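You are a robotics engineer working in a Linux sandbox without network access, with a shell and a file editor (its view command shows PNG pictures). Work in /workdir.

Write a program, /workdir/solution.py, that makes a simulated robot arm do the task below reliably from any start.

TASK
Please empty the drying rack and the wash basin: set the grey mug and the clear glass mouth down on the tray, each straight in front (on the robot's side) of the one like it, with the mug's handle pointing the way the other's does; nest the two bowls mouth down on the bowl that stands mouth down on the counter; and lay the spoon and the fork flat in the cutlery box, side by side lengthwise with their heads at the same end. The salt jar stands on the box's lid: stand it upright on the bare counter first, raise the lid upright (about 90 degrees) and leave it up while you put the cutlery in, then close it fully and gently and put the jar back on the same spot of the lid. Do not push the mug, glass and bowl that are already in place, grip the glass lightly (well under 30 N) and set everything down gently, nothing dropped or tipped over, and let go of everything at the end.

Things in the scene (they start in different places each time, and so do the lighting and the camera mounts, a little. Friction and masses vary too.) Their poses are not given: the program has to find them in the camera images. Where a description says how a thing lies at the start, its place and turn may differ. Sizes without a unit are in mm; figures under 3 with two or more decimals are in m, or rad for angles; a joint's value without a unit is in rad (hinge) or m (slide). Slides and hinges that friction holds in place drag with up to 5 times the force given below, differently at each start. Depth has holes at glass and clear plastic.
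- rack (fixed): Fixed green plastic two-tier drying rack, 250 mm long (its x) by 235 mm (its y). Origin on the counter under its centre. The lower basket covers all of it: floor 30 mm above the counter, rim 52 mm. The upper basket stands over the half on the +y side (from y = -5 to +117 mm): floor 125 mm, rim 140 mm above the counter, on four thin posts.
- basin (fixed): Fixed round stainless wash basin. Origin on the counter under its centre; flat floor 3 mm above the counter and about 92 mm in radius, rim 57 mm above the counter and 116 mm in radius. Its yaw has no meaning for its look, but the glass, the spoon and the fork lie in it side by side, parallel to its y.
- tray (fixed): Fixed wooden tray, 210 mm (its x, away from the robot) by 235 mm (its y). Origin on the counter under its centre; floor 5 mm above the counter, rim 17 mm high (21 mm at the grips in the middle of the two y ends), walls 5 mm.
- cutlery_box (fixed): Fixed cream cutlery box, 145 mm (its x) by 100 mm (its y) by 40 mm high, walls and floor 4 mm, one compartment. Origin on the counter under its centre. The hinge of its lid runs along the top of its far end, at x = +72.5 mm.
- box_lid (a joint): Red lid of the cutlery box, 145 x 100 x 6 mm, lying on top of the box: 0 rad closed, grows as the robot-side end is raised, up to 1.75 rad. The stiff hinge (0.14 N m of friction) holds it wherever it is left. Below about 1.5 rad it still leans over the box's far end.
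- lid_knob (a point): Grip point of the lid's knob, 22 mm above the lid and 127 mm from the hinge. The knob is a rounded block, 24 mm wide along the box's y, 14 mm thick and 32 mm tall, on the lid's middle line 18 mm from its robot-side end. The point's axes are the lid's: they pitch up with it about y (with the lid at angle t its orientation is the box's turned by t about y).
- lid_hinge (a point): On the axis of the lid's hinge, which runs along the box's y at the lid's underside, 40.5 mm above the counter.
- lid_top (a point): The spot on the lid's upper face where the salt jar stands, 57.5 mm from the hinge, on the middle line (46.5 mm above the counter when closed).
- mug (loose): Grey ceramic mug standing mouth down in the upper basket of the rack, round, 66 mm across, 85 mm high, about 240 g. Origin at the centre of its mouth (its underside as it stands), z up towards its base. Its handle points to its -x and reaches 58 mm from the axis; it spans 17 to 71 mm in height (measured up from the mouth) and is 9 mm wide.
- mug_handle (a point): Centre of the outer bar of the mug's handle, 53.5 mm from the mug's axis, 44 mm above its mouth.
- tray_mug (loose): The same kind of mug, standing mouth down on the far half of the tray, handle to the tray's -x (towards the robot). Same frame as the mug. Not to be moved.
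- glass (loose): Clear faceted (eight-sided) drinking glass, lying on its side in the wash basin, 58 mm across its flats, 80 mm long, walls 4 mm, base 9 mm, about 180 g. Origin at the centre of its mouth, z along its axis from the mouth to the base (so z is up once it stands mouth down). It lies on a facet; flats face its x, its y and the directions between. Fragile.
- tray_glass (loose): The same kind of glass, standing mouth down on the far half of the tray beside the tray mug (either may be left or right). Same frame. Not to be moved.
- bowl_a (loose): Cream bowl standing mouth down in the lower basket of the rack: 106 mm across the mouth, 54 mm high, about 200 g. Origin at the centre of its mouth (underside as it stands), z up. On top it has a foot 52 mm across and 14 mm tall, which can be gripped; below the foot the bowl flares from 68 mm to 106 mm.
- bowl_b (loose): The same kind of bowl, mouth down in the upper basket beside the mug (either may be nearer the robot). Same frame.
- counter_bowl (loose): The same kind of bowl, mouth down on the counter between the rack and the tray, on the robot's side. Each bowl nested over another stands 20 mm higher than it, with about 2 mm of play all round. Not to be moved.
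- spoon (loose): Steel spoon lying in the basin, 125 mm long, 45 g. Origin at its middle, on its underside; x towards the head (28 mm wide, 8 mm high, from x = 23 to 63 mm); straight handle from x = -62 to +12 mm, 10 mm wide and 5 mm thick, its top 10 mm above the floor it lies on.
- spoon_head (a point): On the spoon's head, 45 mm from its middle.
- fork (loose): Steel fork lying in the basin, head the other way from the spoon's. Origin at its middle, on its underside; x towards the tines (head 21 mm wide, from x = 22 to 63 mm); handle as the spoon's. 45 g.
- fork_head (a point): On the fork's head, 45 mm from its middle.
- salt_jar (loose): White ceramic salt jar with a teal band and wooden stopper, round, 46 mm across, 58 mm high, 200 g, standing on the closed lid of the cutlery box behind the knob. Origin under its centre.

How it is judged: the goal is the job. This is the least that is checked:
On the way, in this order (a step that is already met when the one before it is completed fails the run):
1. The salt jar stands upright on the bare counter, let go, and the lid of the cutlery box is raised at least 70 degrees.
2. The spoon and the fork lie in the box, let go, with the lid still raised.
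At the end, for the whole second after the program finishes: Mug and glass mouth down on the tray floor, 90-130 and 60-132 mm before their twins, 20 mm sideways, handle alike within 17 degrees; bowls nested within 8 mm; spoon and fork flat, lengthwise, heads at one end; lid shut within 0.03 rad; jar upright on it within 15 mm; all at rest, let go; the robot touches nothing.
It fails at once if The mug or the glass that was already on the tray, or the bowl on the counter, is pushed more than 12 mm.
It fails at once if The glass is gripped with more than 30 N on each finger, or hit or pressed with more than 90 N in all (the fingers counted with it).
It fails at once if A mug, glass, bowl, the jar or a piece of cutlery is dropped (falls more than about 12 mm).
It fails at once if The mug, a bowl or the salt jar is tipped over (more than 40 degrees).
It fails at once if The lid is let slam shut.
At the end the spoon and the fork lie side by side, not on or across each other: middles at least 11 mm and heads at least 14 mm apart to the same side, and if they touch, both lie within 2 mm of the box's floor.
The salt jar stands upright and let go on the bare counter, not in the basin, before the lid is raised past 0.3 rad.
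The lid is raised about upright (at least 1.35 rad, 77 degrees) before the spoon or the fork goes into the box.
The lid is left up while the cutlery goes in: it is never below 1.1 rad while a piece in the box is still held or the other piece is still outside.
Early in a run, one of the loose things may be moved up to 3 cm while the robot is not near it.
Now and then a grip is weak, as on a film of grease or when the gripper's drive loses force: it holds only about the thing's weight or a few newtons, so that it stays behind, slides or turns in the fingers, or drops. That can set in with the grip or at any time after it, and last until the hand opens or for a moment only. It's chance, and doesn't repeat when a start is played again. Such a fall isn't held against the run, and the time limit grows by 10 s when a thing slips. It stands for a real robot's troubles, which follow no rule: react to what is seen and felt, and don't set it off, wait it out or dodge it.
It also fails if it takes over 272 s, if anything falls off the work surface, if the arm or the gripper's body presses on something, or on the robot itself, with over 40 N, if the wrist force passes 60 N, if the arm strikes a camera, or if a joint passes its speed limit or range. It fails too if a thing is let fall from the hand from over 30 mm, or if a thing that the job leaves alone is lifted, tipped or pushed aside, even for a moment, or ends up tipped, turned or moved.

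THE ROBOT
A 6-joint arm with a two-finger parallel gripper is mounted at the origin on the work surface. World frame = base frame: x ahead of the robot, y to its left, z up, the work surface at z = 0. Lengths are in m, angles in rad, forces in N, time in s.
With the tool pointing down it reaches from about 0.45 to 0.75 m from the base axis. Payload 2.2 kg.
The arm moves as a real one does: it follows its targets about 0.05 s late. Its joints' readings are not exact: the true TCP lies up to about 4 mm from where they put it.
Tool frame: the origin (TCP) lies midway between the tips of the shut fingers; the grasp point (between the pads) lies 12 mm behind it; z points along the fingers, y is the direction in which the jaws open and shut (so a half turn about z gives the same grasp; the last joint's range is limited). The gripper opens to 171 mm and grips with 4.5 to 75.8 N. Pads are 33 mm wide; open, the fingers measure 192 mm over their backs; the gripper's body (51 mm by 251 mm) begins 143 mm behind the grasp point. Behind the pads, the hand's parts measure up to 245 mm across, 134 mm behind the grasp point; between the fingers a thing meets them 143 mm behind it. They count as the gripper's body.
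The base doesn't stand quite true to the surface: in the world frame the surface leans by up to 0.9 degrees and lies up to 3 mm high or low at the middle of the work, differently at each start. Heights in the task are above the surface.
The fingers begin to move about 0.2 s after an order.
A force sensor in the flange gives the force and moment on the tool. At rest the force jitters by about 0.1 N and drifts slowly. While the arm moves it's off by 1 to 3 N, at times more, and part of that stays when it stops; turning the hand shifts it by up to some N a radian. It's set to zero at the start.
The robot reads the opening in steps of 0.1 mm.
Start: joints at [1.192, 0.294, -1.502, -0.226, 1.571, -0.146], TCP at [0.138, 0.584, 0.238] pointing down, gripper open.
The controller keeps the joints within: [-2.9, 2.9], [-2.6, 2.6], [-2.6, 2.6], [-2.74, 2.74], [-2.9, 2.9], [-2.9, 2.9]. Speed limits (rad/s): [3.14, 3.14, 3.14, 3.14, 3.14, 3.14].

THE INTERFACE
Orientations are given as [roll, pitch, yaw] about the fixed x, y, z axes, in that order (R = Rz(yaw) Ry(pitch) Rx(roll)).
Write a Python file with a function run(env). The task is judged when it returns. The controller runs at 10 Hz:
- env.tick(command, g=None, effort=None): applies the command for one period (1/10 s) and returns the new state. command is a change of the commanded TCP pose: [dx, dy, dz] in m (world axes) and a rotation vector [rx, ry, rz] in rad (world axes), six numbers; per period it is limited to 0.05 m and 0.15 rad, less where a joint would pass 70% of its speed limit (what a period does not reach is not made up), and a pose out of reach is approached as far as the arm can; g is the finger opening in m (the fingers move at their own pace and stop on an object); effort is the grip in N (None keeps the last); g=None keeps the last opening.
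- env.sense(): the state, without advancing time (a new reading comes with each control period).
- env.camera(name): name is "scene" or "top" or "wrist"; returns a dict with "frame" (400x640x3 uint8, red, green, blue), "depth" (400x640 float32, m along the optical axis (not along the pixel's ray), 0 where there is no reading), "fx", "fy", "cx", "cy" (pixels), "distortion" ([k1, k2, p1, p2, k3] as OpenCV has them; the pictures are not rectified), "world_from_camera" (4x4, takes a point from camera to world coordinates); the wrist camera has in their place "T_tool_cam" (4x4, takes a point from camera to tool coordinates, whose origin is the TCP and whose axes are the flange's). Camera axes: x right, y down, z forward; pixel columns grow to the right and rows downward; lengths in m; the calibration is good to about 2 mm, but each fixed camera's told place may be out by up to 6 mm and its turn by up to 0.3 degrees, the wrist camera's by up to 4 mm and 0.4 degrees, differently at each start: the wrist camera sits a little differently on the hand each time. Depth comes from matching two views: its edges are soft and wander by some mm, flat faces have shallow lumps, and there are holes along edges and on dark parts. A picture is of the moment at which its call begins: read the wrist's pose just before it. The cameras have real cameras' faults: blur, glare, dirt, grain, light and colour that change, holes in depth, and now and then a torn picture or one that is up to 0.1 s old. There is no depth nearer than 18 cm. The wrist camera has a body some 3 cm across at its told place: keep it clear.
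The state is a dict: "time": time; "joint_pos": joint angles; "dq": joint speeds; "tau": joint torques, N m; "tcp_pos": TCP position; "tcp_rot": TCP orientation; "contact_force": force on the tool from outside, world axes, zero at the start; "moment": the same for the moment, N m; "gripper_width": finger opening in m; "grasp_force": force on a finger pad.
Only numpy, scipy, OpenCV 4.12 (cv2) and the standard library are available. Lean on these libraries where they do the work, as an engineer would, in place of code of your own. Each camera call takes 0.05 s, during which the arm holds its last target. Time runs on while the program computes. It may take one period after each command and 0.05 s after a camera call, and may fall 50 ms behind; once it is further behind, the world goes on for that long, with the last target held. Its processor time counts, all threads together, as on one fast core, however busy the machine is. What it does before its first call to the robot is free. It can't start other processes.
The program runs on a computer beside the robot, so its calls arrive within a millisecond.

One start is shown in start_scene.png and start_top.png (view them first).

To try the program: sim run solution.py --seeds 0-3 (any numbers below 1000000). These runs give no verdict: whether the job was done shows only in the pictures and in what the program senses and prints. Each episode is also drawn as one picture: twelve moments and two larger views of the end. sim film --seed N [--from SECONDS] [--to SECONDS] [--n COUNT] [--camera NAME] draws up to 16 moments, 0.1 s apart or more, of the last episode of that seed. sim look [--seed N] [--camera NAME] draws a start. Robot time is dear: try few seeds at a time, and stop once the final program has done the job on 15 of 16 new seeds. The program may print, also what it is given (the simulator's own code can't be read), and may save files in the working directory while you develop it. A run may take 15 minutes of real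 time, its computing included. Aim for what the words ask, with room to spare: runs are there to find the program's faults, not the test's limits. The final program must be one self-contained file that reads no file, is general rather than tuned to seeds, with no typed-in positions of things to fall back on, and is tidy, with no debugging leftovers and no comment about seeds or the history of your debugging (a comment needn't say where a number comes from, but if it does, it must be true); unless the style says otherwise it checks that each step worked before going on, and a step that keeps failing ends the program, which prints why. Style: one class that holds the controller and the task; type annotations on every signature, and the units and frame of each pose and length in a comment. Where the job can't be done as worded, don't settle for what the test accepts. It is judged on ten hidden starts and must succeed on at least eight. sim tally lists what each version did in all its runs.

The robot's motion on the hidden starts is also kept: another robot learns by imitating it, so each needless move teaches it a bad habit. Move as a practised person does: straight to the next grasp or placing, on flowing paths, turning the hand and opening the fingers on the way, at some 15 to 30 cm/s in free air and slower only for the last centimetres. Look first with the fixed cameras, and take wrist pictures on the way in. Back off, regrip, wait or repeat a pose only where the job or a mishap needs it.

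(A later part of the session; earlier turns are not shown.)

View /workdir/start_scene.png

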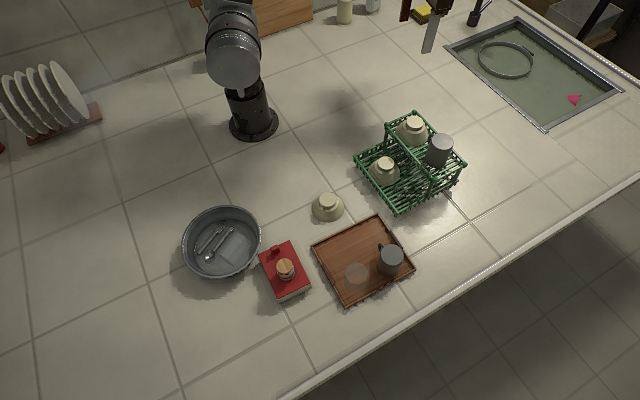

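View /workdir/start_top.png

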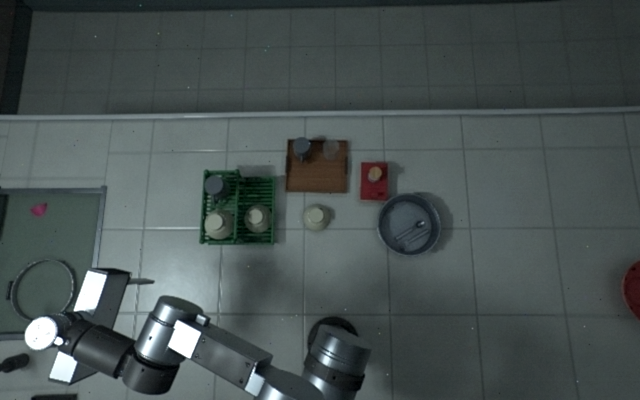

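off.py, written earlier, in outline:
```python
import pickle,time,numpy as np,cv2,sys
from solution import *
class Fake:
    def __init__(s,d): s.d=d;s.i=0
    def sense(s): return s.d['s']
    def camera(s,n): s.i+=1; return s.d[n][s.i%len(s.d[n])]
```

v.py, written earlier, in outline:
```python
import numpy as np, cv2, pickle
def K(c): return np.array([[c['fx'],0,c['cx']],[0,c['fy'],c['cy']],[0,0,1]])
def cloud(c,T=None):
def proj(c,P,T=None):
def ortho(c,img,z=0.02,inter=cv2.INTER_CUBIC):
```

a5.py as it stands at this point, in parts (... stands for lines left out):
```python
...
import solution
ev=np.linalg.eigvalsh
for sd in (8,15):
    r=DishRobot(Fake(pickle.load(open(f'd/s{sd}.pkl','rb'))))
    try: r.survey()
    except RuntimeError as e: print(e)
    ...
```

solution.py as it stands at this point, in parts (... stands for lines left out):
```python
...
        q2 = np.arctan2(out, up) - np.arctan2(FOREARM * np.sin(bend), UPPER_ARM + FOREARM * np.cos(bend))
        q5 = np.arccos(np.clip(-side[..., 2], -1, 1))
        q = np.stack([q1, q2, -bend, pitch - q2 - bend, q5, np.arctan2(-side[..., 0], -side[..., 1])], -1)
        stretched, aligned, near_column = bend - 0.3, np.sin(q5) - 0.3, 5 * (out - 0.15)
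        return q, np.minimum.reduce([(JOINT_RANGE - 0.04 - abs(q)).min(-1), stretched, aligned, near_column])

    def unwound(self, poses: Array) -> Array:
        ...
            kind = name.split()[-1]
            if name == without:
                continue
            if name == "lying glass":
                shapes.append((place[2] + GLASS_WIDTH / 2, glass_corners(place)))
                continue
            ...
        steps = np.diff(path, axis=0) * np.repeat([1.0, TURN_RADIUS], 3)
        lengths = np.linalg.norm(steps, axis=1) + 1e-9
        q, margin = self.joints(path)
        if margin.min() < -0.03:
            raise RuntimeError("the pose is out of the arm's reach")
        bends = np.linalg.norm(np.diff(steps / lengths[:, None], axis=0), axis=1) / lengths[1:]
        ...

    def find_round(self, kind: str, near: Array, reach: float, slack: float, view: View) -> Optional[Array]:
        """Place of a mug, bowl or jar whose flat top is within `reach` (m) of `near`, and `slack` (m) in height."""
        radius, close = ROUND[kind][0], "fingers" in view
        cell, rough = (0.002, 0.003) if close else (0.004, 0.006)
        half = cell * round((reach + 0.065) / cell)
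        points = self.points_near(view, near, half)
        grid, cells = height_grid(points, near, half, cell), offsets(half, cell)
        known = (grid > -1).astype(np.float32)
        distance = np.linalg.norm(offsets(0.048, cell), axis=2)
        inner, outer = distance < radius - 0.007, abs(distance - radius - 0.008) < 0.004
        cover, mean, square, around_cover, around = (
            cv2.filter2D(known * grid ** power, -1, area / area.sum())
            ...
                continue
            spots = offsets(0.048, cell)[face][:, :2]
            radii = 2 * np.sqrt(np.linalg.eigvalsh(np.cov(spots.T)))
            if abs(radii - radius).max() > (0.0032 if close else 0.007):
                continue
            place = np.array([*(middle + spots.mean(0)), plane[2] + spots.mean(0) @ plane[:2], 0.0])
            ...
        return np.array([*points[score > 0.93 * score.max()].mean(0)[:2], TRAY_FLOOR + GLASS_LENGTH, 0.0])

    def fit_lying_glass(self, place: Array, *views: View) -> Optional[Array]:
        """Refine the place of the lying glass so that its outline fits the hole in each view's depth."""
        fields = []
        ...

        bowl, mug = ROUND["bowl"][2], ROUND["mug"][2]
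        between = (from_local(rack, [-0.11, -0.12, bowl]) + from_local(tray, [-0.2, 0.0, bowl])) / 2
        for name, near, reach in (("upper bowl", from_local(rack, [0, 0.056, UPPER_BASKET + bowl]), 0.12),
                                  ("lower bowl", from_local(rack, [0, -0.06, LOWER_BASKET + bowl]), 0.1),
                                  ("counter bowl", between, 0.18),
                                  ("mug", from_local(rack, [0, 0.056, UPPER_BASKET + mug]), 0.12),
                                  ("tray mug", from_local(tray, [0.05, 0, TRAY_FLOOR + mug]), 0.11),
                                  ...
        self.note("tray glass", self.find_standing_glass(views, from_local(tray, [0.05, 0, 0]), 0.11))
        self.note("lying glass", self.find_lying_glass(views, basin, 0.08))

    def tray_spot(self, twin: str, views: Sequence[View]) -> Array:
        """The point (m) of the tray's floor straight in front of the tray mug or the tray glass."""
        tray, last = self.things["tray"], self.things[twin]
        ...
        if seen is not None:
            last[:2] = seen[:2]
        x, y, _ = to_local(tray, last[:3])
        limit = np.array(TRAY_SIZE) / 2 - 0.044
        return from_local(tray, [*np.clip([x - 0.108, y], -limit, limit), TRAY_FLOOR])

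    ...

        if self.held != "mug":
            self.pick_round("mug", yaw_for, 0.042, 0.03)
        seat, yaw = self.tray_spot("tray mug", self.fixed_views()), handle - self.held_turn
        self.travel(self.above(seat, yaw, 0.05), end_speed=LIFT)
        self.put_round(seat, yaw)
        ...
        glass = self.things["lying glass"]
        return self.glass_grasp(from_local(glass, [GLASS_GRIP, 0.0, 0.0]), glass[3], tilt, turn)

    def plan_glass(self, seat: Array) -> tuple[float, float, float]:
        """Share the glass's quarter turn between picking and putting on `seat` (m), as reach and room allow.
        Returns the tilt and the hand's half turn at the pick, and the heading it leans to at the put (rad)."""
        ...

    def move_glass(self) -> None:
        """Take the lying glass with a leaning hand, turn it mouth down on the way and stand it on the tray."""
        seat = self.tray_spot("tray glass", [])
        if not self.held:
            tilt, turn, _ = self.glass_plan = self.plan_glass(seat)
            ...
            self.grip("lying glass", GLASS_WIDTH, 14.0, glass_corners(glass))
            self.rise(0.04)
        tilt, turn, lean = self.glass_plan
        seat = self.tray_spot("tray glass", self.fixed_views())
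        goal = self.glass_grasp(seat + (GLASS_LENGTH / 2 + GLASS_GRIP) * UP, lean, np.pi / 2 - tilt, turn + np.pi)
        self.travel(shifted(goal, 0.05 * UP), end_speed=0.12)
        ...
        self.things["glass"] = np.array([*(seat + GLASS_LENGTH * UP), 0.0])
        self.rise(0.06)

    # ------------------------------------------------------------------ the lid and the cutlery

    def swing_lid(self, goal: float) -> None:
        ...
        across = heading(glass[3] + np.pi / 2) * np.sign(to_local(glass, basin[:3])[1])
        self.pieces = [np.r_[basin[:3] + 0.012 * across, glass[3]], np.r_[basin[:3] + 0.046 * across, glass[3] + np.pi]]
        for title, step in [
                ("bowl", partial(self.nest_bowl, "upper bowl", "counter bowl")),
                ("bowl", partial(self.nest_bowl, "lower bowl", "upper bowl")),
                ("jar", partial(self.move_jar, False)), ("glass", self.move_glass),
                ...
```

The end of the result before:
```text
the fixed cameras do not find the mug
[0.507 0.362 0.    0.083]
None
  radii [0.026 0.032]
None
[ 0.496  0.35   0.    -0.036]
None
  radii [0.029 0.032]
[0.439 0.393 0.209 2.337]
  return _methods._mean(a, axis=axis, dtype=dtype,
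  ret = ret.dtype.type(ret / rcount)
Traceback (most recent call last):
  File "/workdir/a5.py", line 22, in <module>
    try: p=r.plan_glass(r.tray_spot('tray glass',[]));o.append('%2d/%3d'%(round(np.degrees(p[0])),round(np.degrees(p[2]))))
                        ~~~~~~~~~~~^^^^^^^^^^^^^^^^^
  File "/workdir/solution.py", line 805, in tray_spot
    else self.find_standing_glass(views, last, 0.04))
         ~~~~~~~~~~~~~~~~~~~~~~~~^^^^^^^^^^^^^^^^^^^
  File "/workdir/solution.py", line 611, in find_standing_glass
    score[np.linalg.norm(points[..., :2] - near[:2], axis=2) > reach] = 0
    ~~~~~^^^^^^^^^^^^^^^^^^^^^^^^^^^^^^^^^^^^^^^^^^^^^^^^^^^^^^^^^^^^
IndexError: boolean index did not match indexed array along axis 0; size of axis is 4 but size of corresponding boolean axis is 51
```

```bash
cd /workdir; python3 - <<'E'
s=open('solution.py').read()
a=s.index('    def tray_spot(');b=s.index('        limit = np.array(TRAY_SIZE)')
s=s[:a]+'''    def recheck_twins(self) -> None:
        """Bring the places of the tray mug and the tray glass up to date, if the arm does not hide them."""
        views, mug, glass = self.fixed_views(), self.things["tray mug"], self.things["tray glass"]
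        for last, seen in ((mug, self.spot_round("mug", views, mug, 0.04)),
                           (glass, self.find_standing_glass(views, glass, 0.04))):
            if seen is not None:
                last[:2] = seen[:2]

    def tray_spot(self, twin: str) -> Array:
        """The point (m) of the tray's floor straight in front of the tray mug or the tray glass."""
        tray = self.things["tray"]
        x, y, _ = to_local(tray, self.things[twin][:3])
'''+s[b:]
s=s.replace('mug", [])','mug")').replace('glass", [])','glass")')
s=s.replace('''        seat, yaw = self.tray_spot("tray mug", self.fixed_views())''','''        self.recheck_twins()
        seat, yaw = self.tray_spot("tray mug")''').replace('''        seat = self.tray_spot("tray glass", self.fixed_views())''','''        self.recheck_twins()
        seat = self.tray_spot("tray glass")''')
open('solution.py','w').write(s)
E
sed -i 's/,\[\])/)/g' a5.py; OMP_NUM_THREADS=1 python3 a5.py | tail -20
cat > a6.py <<'E'
from off import *
import v as vv
rows=[]
for sd in (8,15,0):
    d=pickle.load(open(f'd/s{sd}.pkl','rb'));o=[]
    for n in('scene','top'):
        c=d[n][0];u,v=vv.proj(c,np.array([[.5,.41,.17]]))[0].astype(int)
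        o+=[cv2.resize(i[v-50:v+50,u-50:u+50],None,fx=3,fy=3,interpolation=0) for i in(c['frame'][...,::-1],vv.hm(c,top=.26),vv.hm(d[n][1],top=.26))]
    rows.append(np.hstack(o))
cv2.imwrite('d/w.png',np.vstack(rows))
E
python3 a6.py
```

View /workdir/d/w.png

```text
 0 f 25/276 45/ 72 45/ 72 45/ 96 45/ 96 40/ 96 35/228 30/228 35/240 40/240 45/240 45/228 50/144 50/192   --     --     --     --   0.04
 0 l 25/ 96 35/ 72 45/ 60 45/108 45/ 96 40/ 96 30/108 30/108 30/108 40/240 45/240 45/228 50/144 50/192   --     --     --     --   0.04
 1 f   --   45/ 60 45/ 60 45/132 40/120 35/120 35/120 35/120 35/120 45/252 45/252 45/156 55/180 60/252   --     --     --     --   0.05
 1 l 25/240 45/ 60 45/ 60 45/132 40/120 35/120 35/120 35/120 30/240 40/252 45/252 45/156 55/180 20/240   --     --     --     --   0.04
 2 f 30/264 50/ 60 50/ 60 45/132 45/120 35/ 96 30/264 30/264 35/264 40/264 45/252 45/252 55/180 50/204   --     --     --     --   0.05
 2 l 25/252 50/ 60 50/ 60 45/132 45/120 35/240 30/252 30/252 30/252 35/252 40/252 45/240 55/180 45/216   --     --     --   20/252 0.04
 3 f 30/252 50/ 24 55/108 45/ 96 40/ 96 35/240 30/240 30/240 35/240 40/240 45/240 45/240 45/240 55/216   --     --     --     --   0.04
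 3 l 35/ 84 45/ 60 45/120 45/108 40/ 96 35/ 96 30/240 30/240 35/108 40/240 45/240 45/132 45/240 55/216   --     --     --     --   0.04
 6 f 35/ 96 45/ 84 55/168 45/108 40/ 96 30/240 25/240 25/240 25/240 30/240 40/240 45/228 50/156 55/168 45/228   --     --   25/240 0.04
 6 l 35/ 84 45/ 60 45/ 60 45/108 40/ 96 30/108 25/120 25/120 25/120 30/240 40/240 45/228 45/144 55/168 45/228   --     --   25/120 0.04
11 f 30/264 45/ 24 45/ 72 45/ 96 45/ 84 35/240 30/240 35/240 35/240 45/240 45/240 45/240 50/240   --     --     --     --   20/240 0.04
11 l 30/264 45/ 24 45/ 60 45/ 96 40/ 96 35/ 96 30/108 30/108 30/108 45/240 45/240 45/240 50/240   --     --     --     --   20/240 0.04
12 f 30/276 45/ 84 50/156 50/108 40/228 30/228 30/228 30/240 35/240 40/240 40/228 40/216 50/192 20/228   --     --     --   20/228 0.03
12 l 30/276 45/ 60 45/ 60 45/108 40/108 35/108 30/228 30/240 35/240 40/240 40/228 40/216 50/192 20/228   --     --     --   20/228 0.03
14 f 30/ 84 45/ 72 50/144 45/132 45/120 35/120 30/108 30/108 35/120 35/132 45/252 45/156 50/180 50/204   --     --     --     --   0.05
14 l 25/252 45/ 72 50/144 45/132 45/120 35/120 30/252 30/252 35/252 40/252 45/252 45/228 50/180 50/204   --     --     --     --   0.04
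17 f 30/264 45/ 84 45/108 45/108 40/ 96 35/240 30/252 30/252 35/240 40/240 45/240 45/240 45/240 55/204   --     --     --   20/264 0.04
17 l 30/264 45/ 60 45/120 45/108 40/ 96 35/ 96 25/120 25/120 35/108 40/240 45/240 45/132 45/240 55/204   --     --     --   20/264 0.04
18 f 35/264 45/ 84 45/ 84 45/108 40/ 96 30/252 30/252 30/216 30/252 35/240 45/240 45/240 45/240 50/228 25/252   --     --   25/252 0.04
18 l 25/108 45/ 60 45/ 60 45/108 40/ 96 30/108 30/108 25/120 30/108 35/240 45/240 45/132 50/144 50/228 25/108   --     --   25/108 0.04
```

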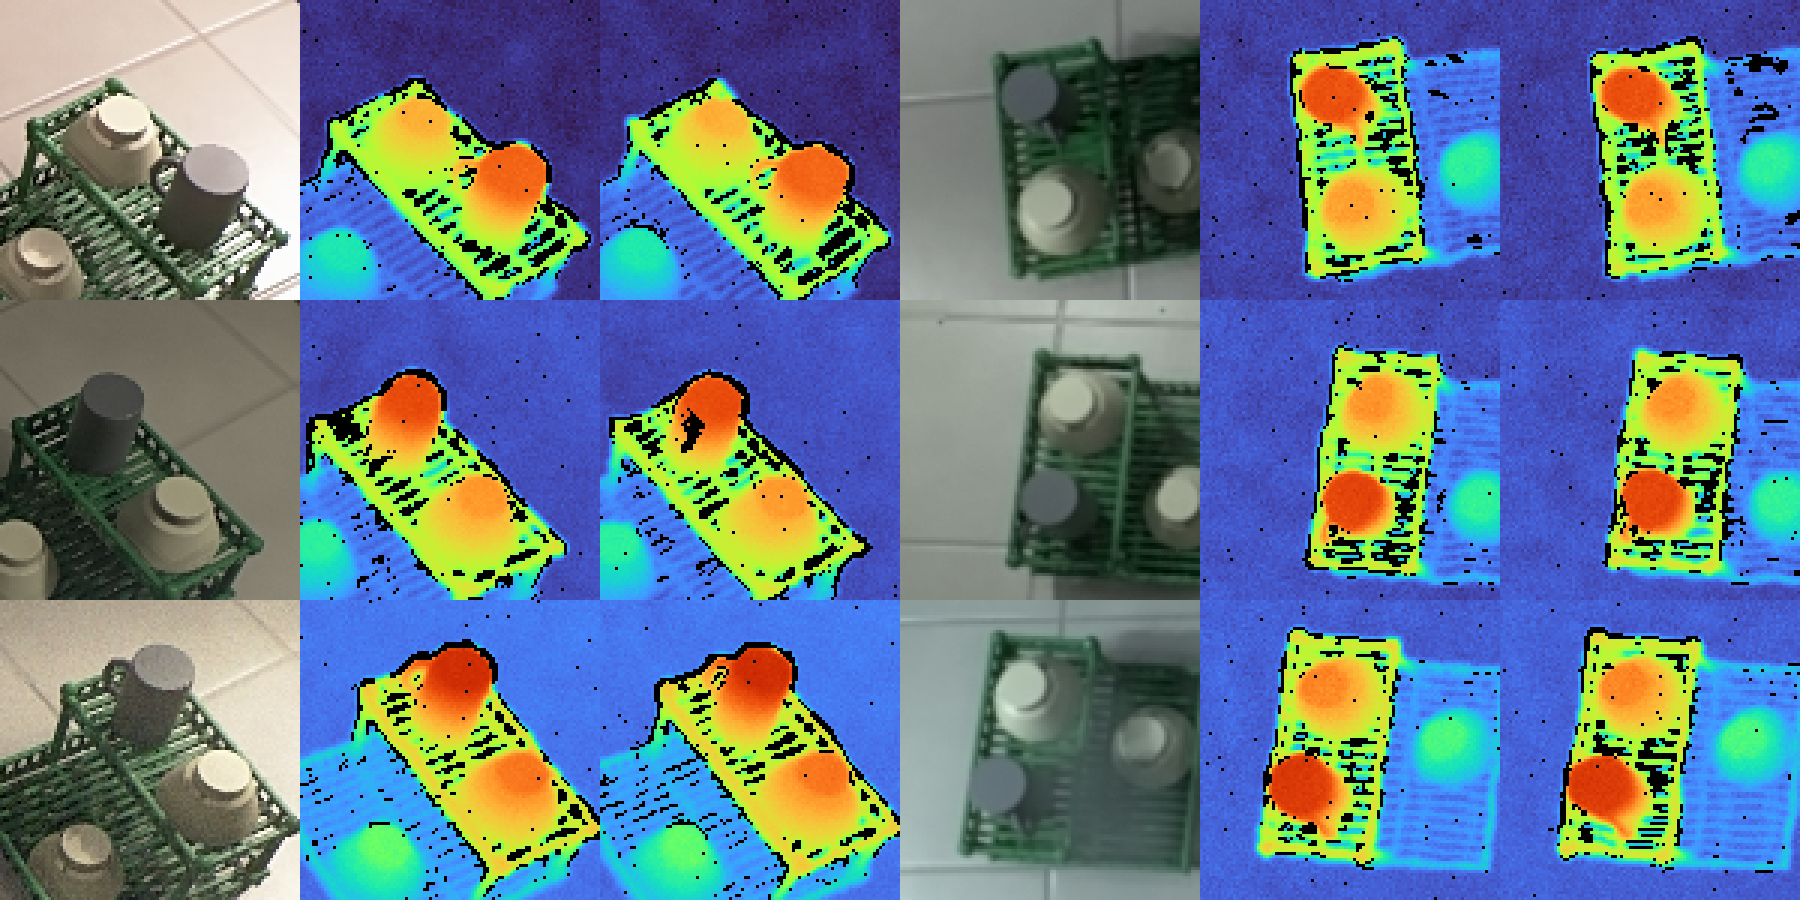

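```bash
cd /workdir; python3 - <<'E'
s=open('solution.py').read()
s=s.replace('''        radius, close = ROUND[kind][0], "fingers" in view
        cell, rough = (0.002, 0.003) if close else (0.004, 0.006)
''','''        close = "fingers" in view  # the wrist camera; from afar, soft edges eat more of the top
        cell, rough, eaten = (0.002, 0.003, 0.001) if close else (0.004, 0.006, 0.004)
        radius = ROUND[kind][0] - eaten
''').replace("abs(distance - radius - 0.008) < 0.004","abs(distance - radius - eaten - 0.008) < 0.004").replace("(0.0032 if close else 0.007)","(0.0032 if close else 0.008)")
a=s.index('    def plan_glass(');b=s.index('    # ------------------------------------------------------------------ the lid and')
s=s[:a]+'''    def glass_stops(self, tilt: float, turn: float, ease: float) -> Array:
        """The poses to look at, take and lift the lying glass from; the first and last lean `ease` (rad) less."""
        eased = self.glass_pick_pose(tilt - ease, turn)
        return self.unwound(np.array([shifted(eased, -GLASS_HOVER * attitude(eased)[:, 2]),
                                      self.glass_pick_pose(tilt, turn), shifted(eased, 0.04 * UP)]))

    def plan_glass(self, seat: Array) -> Optional[tuple[float, ...]]:
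        """Share the glass's quarter turn between picking and putting on `seat` (m), as reach and room allow.
        Returns the arguments of `glass_stops` and the heading that the hand leans to at the put (all rad)."""
        point, leans = seat + (GLASS_LENGTH / 2 + GLASS_GRIP) * UP, np.radians(np.arange(0, 360, 10))
        grasps = [(tilt, turn, ease) for tilt in np.radians(np.arange(15, 60, 5)) for turn in (0.0, np.pi)
                  for ease in (0.0, 0.25)]
        plans = np.array([(*grasp, lean) for grasp in grasps for lean in leans])
        picks = np.array([self.glass_stops(*grasp) for grasp in grasps])
        puts = self.unwound(np.array([self.glass_grasp(point, lean, np.pi / 2 - tilt, turn + np.pi)
                                      for tilt, turn, _, lean in plans]))
        stops = [*np.repeat(picks, len(leans), axis=0).transpose(1, 0, 2), shifted(puts, 0.05 * UP), puts]
        q, margins = self.joints(np.vstack(stops))
        q, margin = q.reshape(len(stops), -1, 6), margins.reshape(len(stops), -1).min(0)
        heights, opening = self.obstacle_map(0.008, "lying glass"), GLASS_WIDTH + 0.018
        room = np.repeat(self.headroom(picks[:, 1], self.hand_outline(opening, 0.1), heights)[0].min(1), len(leans))
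        room = np.minimum(room, self.headroom(puts, self.hand_outline(opening), heights)[0].min(1))
        cost = (abs(q[0] - self.joints(self.pose)[0]).max(1) + abs(q[-1] - q[1]).max(1) + 0.5 * abs(q[-1, :, 5])
                + 10 * np.maximum(0.2 - margin, 0) + 200 * np.maximum(0.02 - room, 0)
                + 2 * abs(plans[:, 0] - np.pi / 4) + 2 * plans[:, 2])
        heights = self.obstacle_map(0.012, "lying glass")
        for i in [i for i in np.argsort(cost) if margin[i] > 0.005 and room[i] > 0.008][:12]:
            load = (glass_corners(self.things["lying glass"]) - stops[1][i, :3]) @ attitude(stops[1][i])
            if self.arch(stops[2][i], stops[3][i], np.vstack([self.hand_outline(opening), load]), heights) is not None:
                return tuple(plans[i])
        return None

    def move_glass(self) -> None:
        pass

'''+s[b:]
s=s.replace("5 * (out - 0.15)","5 * (out - 0.14)").replace("JOINT_RANGE - 0.04","JOINT_RANGE - 0.03").replace("margin.min() < -0.03","margin.min() < -0.025")
open('solution.py','w').write(s)
E
cat > a5.py <<'E'
from off import *
for sd in (0,1,2,3,6,11,12,14,17,18):
  r=load(sd);T0=dict(r.things)
  for mode in('stack','nostack'):
    T=r.things=dict(T0);cb=T['counter bowl']
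    if mode=='stack':T['upper bowl']=cb+[0,0,.02,0];T['lower bowl']=cb+[0,0,.04,0]
    T['jar']=np.r_[r.bare_spot()+.058*UP,0]
    T['mug']=np.r_[r.tray_spot('tray mug')+.085*UP,np.pi]
    r.pose=make_pose(T['jar'],0);o=[];t=time.time()
    for y in np.radians(np.arange(-180,180,20)):
        T['lying glass']=np.r_[T['basin'][:3]+.043*heading(y+np.pi/2)+.032*UP,y]
        p=r.plan_glass(r.tray_spot('tray glass'));o.append('%2d%s%3d'%(round(np.degrees(p[0])),'e' if p[2] else '/',round(np.degrees(p[3]))) if p else '  --  ')
    print('%2d'%sd,mode[0],*o,'%.2f'%((time.time()-t)/18),T['jar'][:2])
E
OMP_NUM_THREADS=1 python3 a5.py;OMP_NUM_THREADS=1 python3 off.py | cut -c1-3,100-170
```

```text
 0 s 35e 80 45/ 70 45/ 70 50/100 45/100 45e 90 45e 90 45e240 45e240 45e240 45/240 45/230 50/150 50/190   --     --     --   30e270 0.06 [ 0.616 -0.316]
 0 n 35e 80 45/ 70 45/ 70 50/100 45/100 45e 90 45e 90 45e240 45e240 45e240 45/240 45/230 50/150 50/190   --     --     --   30e270 0.05 [ 0.616 -0.316]
 1 s 40e 70 45/ 60 50/130 45/130 45/120 45e110 45e110 45e110 45e250 45e250 45/250 45/150 50/170 35e270   --     --     --   30e110 0.06 [ 0.668 -0.252]
 1 n 40e 70 45/ 60 50/130 45/130 45/120 45e110 45e110 45e110 45e250 45e250 45/250 45/150 50/170 35e270   --     --     --     --   0.07 [ 0.668 -0.252]
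 2 s 35e260 50/ 60 50/ 60 50/130 45/120 45e110 40e260 40e260 40e260 45e260 45/260 50/240 50/170 50/200 30e 90   --     --   35e260 0.06 [ 0.632 -0.304]
 2 n 35e260 50/ 60 50/ 60 50/130 45/120 45e110 40e260 40e260 40e260 45e260 45/260 50/240 50/170 50/200   --     --     --   35e260 0.05 [ 0.632 -0.304]
 3 s 35e 90 50/ 20 50/110 50/100 40/ 90 45e 90 40e 90 40e240 45e240 45e240 45/230 45/230 45/230 50/220 30e240 25e240 30e240 30e250 0.06 [ 0.588 -0.296]
 3 n 35e270 50/ 20 50/110 50/100 40/ 90 45e 90 40e 90 40e240 45e240 45e240 45/230 45/230 45/230 50/220 30e240 25e240 30e240 30e250 0.07 [ 0.588 -0.296]
 6 s 40e100 45/ 80 50/160 50/110 40/100 40e100 35e240 35e240 35e240 40e240 45e240 45/230 50/160 50/180 35e240 30e240 30e240 35e250 0.08 [ 0.664 -0.272]
 6 n 40e100 45/ 80 50/160 50/110 40/100 40e100 35e240 35e240 35e240 40e240 45e240 45/230 50/160 50/180 35e240 30e240 30e240 35e250 0.07 [ 0.664 -0.272]
11 s 35e 90 45/ 20 50/110 45/100 45/ 90 45e 90 45e 90 45e 90 45e240 45e240 45/240 45/240 50/240 35e240 25e240   --   30e260 30e260 0.05 [ 0.604 -0.376]
11 n 35e 90 45/ 20 50/110 45/100 45/ 90 45e 90 45e 90 45e 90 45e240 45e240 45/240 45/240 50/240 35e240 25e240   --   30e260 30e260 0.05 [ 0.604 -0.376]
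12 s 35e 90 50/170 50/160 50/100 40/ 90 45e100 40e240 45e100 35e240 40/240 45/230 45/220 50/190 55/210 25e230 25e230 25e230 30e260 0.05 [ 0.624 -0.356]
12 n 35e 90 50/170 50/160 50/100 40/ 90 45e100 40e240 45e100 35e240 40/240 45/230 45/220 50/190 30e210 25e230 25e230 25e230 30e260 0.06 [ 0.624 -0.356]
14 s 35e100 45/ 70 50/150 45/130 45/120 45e110 40e110 45e110 40e120 45e250 45/250 45/150 50/180 50/200 30e110   --     --   30e110 0.07 [ 0.616 -0.324]
14 n 40e100 45/ 70 50/150 45/130 45/120 45e110 40e110 45e110 40e120 45e250 45/250 45/150 50/180 50/200 30e130   --     --   30e120 0.08 [ 0.616 -0.324]
17 s 35e260 45/ 80 50/110 50/100 45e 90 45e 90 40e240 40e240 45e240 45e240 45/240 45/240 50/230 50/230 30e260 30e260 30e260 30e260 0.07 [ 0.608 -0.272]
17 n 35e260 45/ 80 50/110 50/100 45e 90 45e 90 40e240 40e240 45e240 45e240 45/240 45/240 50/230 50/230 30e260 30e260 30e260 30e260 0.07 [ 0.608 -0.272]
18 s 35e270 45/ 80 45/ 80 50/110 50e 90 45e 90 35e240 35e240 35e240 40e240 45/240 45/230 50/150 50/230 35e240 30e270 30e270 30e270 0.07 [ 0.644 -0.26 ]
18 n 35e270 45/ 80 45/ 80 50/110 50e 90 45e 90 35e240 35e240 35e240 40e240 45/240 45/230 50/150 50/230 35e240 30e270 30e270 30e270 0.07 [ 0.644 -0.26 ]
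0 0 57] m [-60  55] -2.8 g [  1 -39] 3.01 [244, 14]
1 0 49] m [-56  50] -2.8 g [ -3 -39] 1.01 [55, 20]
2 0 56] m [-63  52] 1.8 g [  0 -45] -1.22 [0, 122]
3 09  59] m [56 58] 2.1 g [ -1 -46] -0.70 [56, 90]
4 0 66] m [-54  67] 2.0 g [  0 -45] -0.59 [52, 96]
5 0 44] m [-52  48] -2.0 g [  2 -44] -1.31 [0, 128]
6 05  52] m [54 54] 2.1 g [ -1 -42] 0.62 [80, 0]
7 0 49] m [-58  52] -2.9 g [  2 -40] -2.69 [262, 0]
8 058] m [57 55] -2.7 g [ -6 -40] 0.76 [95, 8]
9 0 49] m [-59  46] -1.9 g [  1 -43] -2.10 [129, 21]
10 2 54] m [-53  52] 2.1 g [  4 -42] -2.50 [229, 0]
11 2 49] m [-59  47] -2.2 g [ -1 -46] -0.86 [29, 101]
12 54  49] m [66 46] 2.7 g [  2 -46] -1.02 [11, 119]
13 7 50] m [-58  45] -1.7 g [  1 -44] -1.55 [0, 80]
14 58  48] m [57 44] 2.2 g [  3 -39] 2.79 [203, 22]
15 3 44] m [-58  41] 2.3 g [ -6 -42] 0.52 [113, 0]
16  50] m [65 50] -2.7 g [  3 -42] -2.58 [287, 0]
17 57  53] m [61 49] 2.6 g [  0 -38] 2.12 [16, 54]
18 3 52] m [-56  50] -2.8 g [  1 -39] 2.11 [20, 54]
19 55  60] m [60 57] 2.2 g [  0 -37] 1.75 [0, 54]
```

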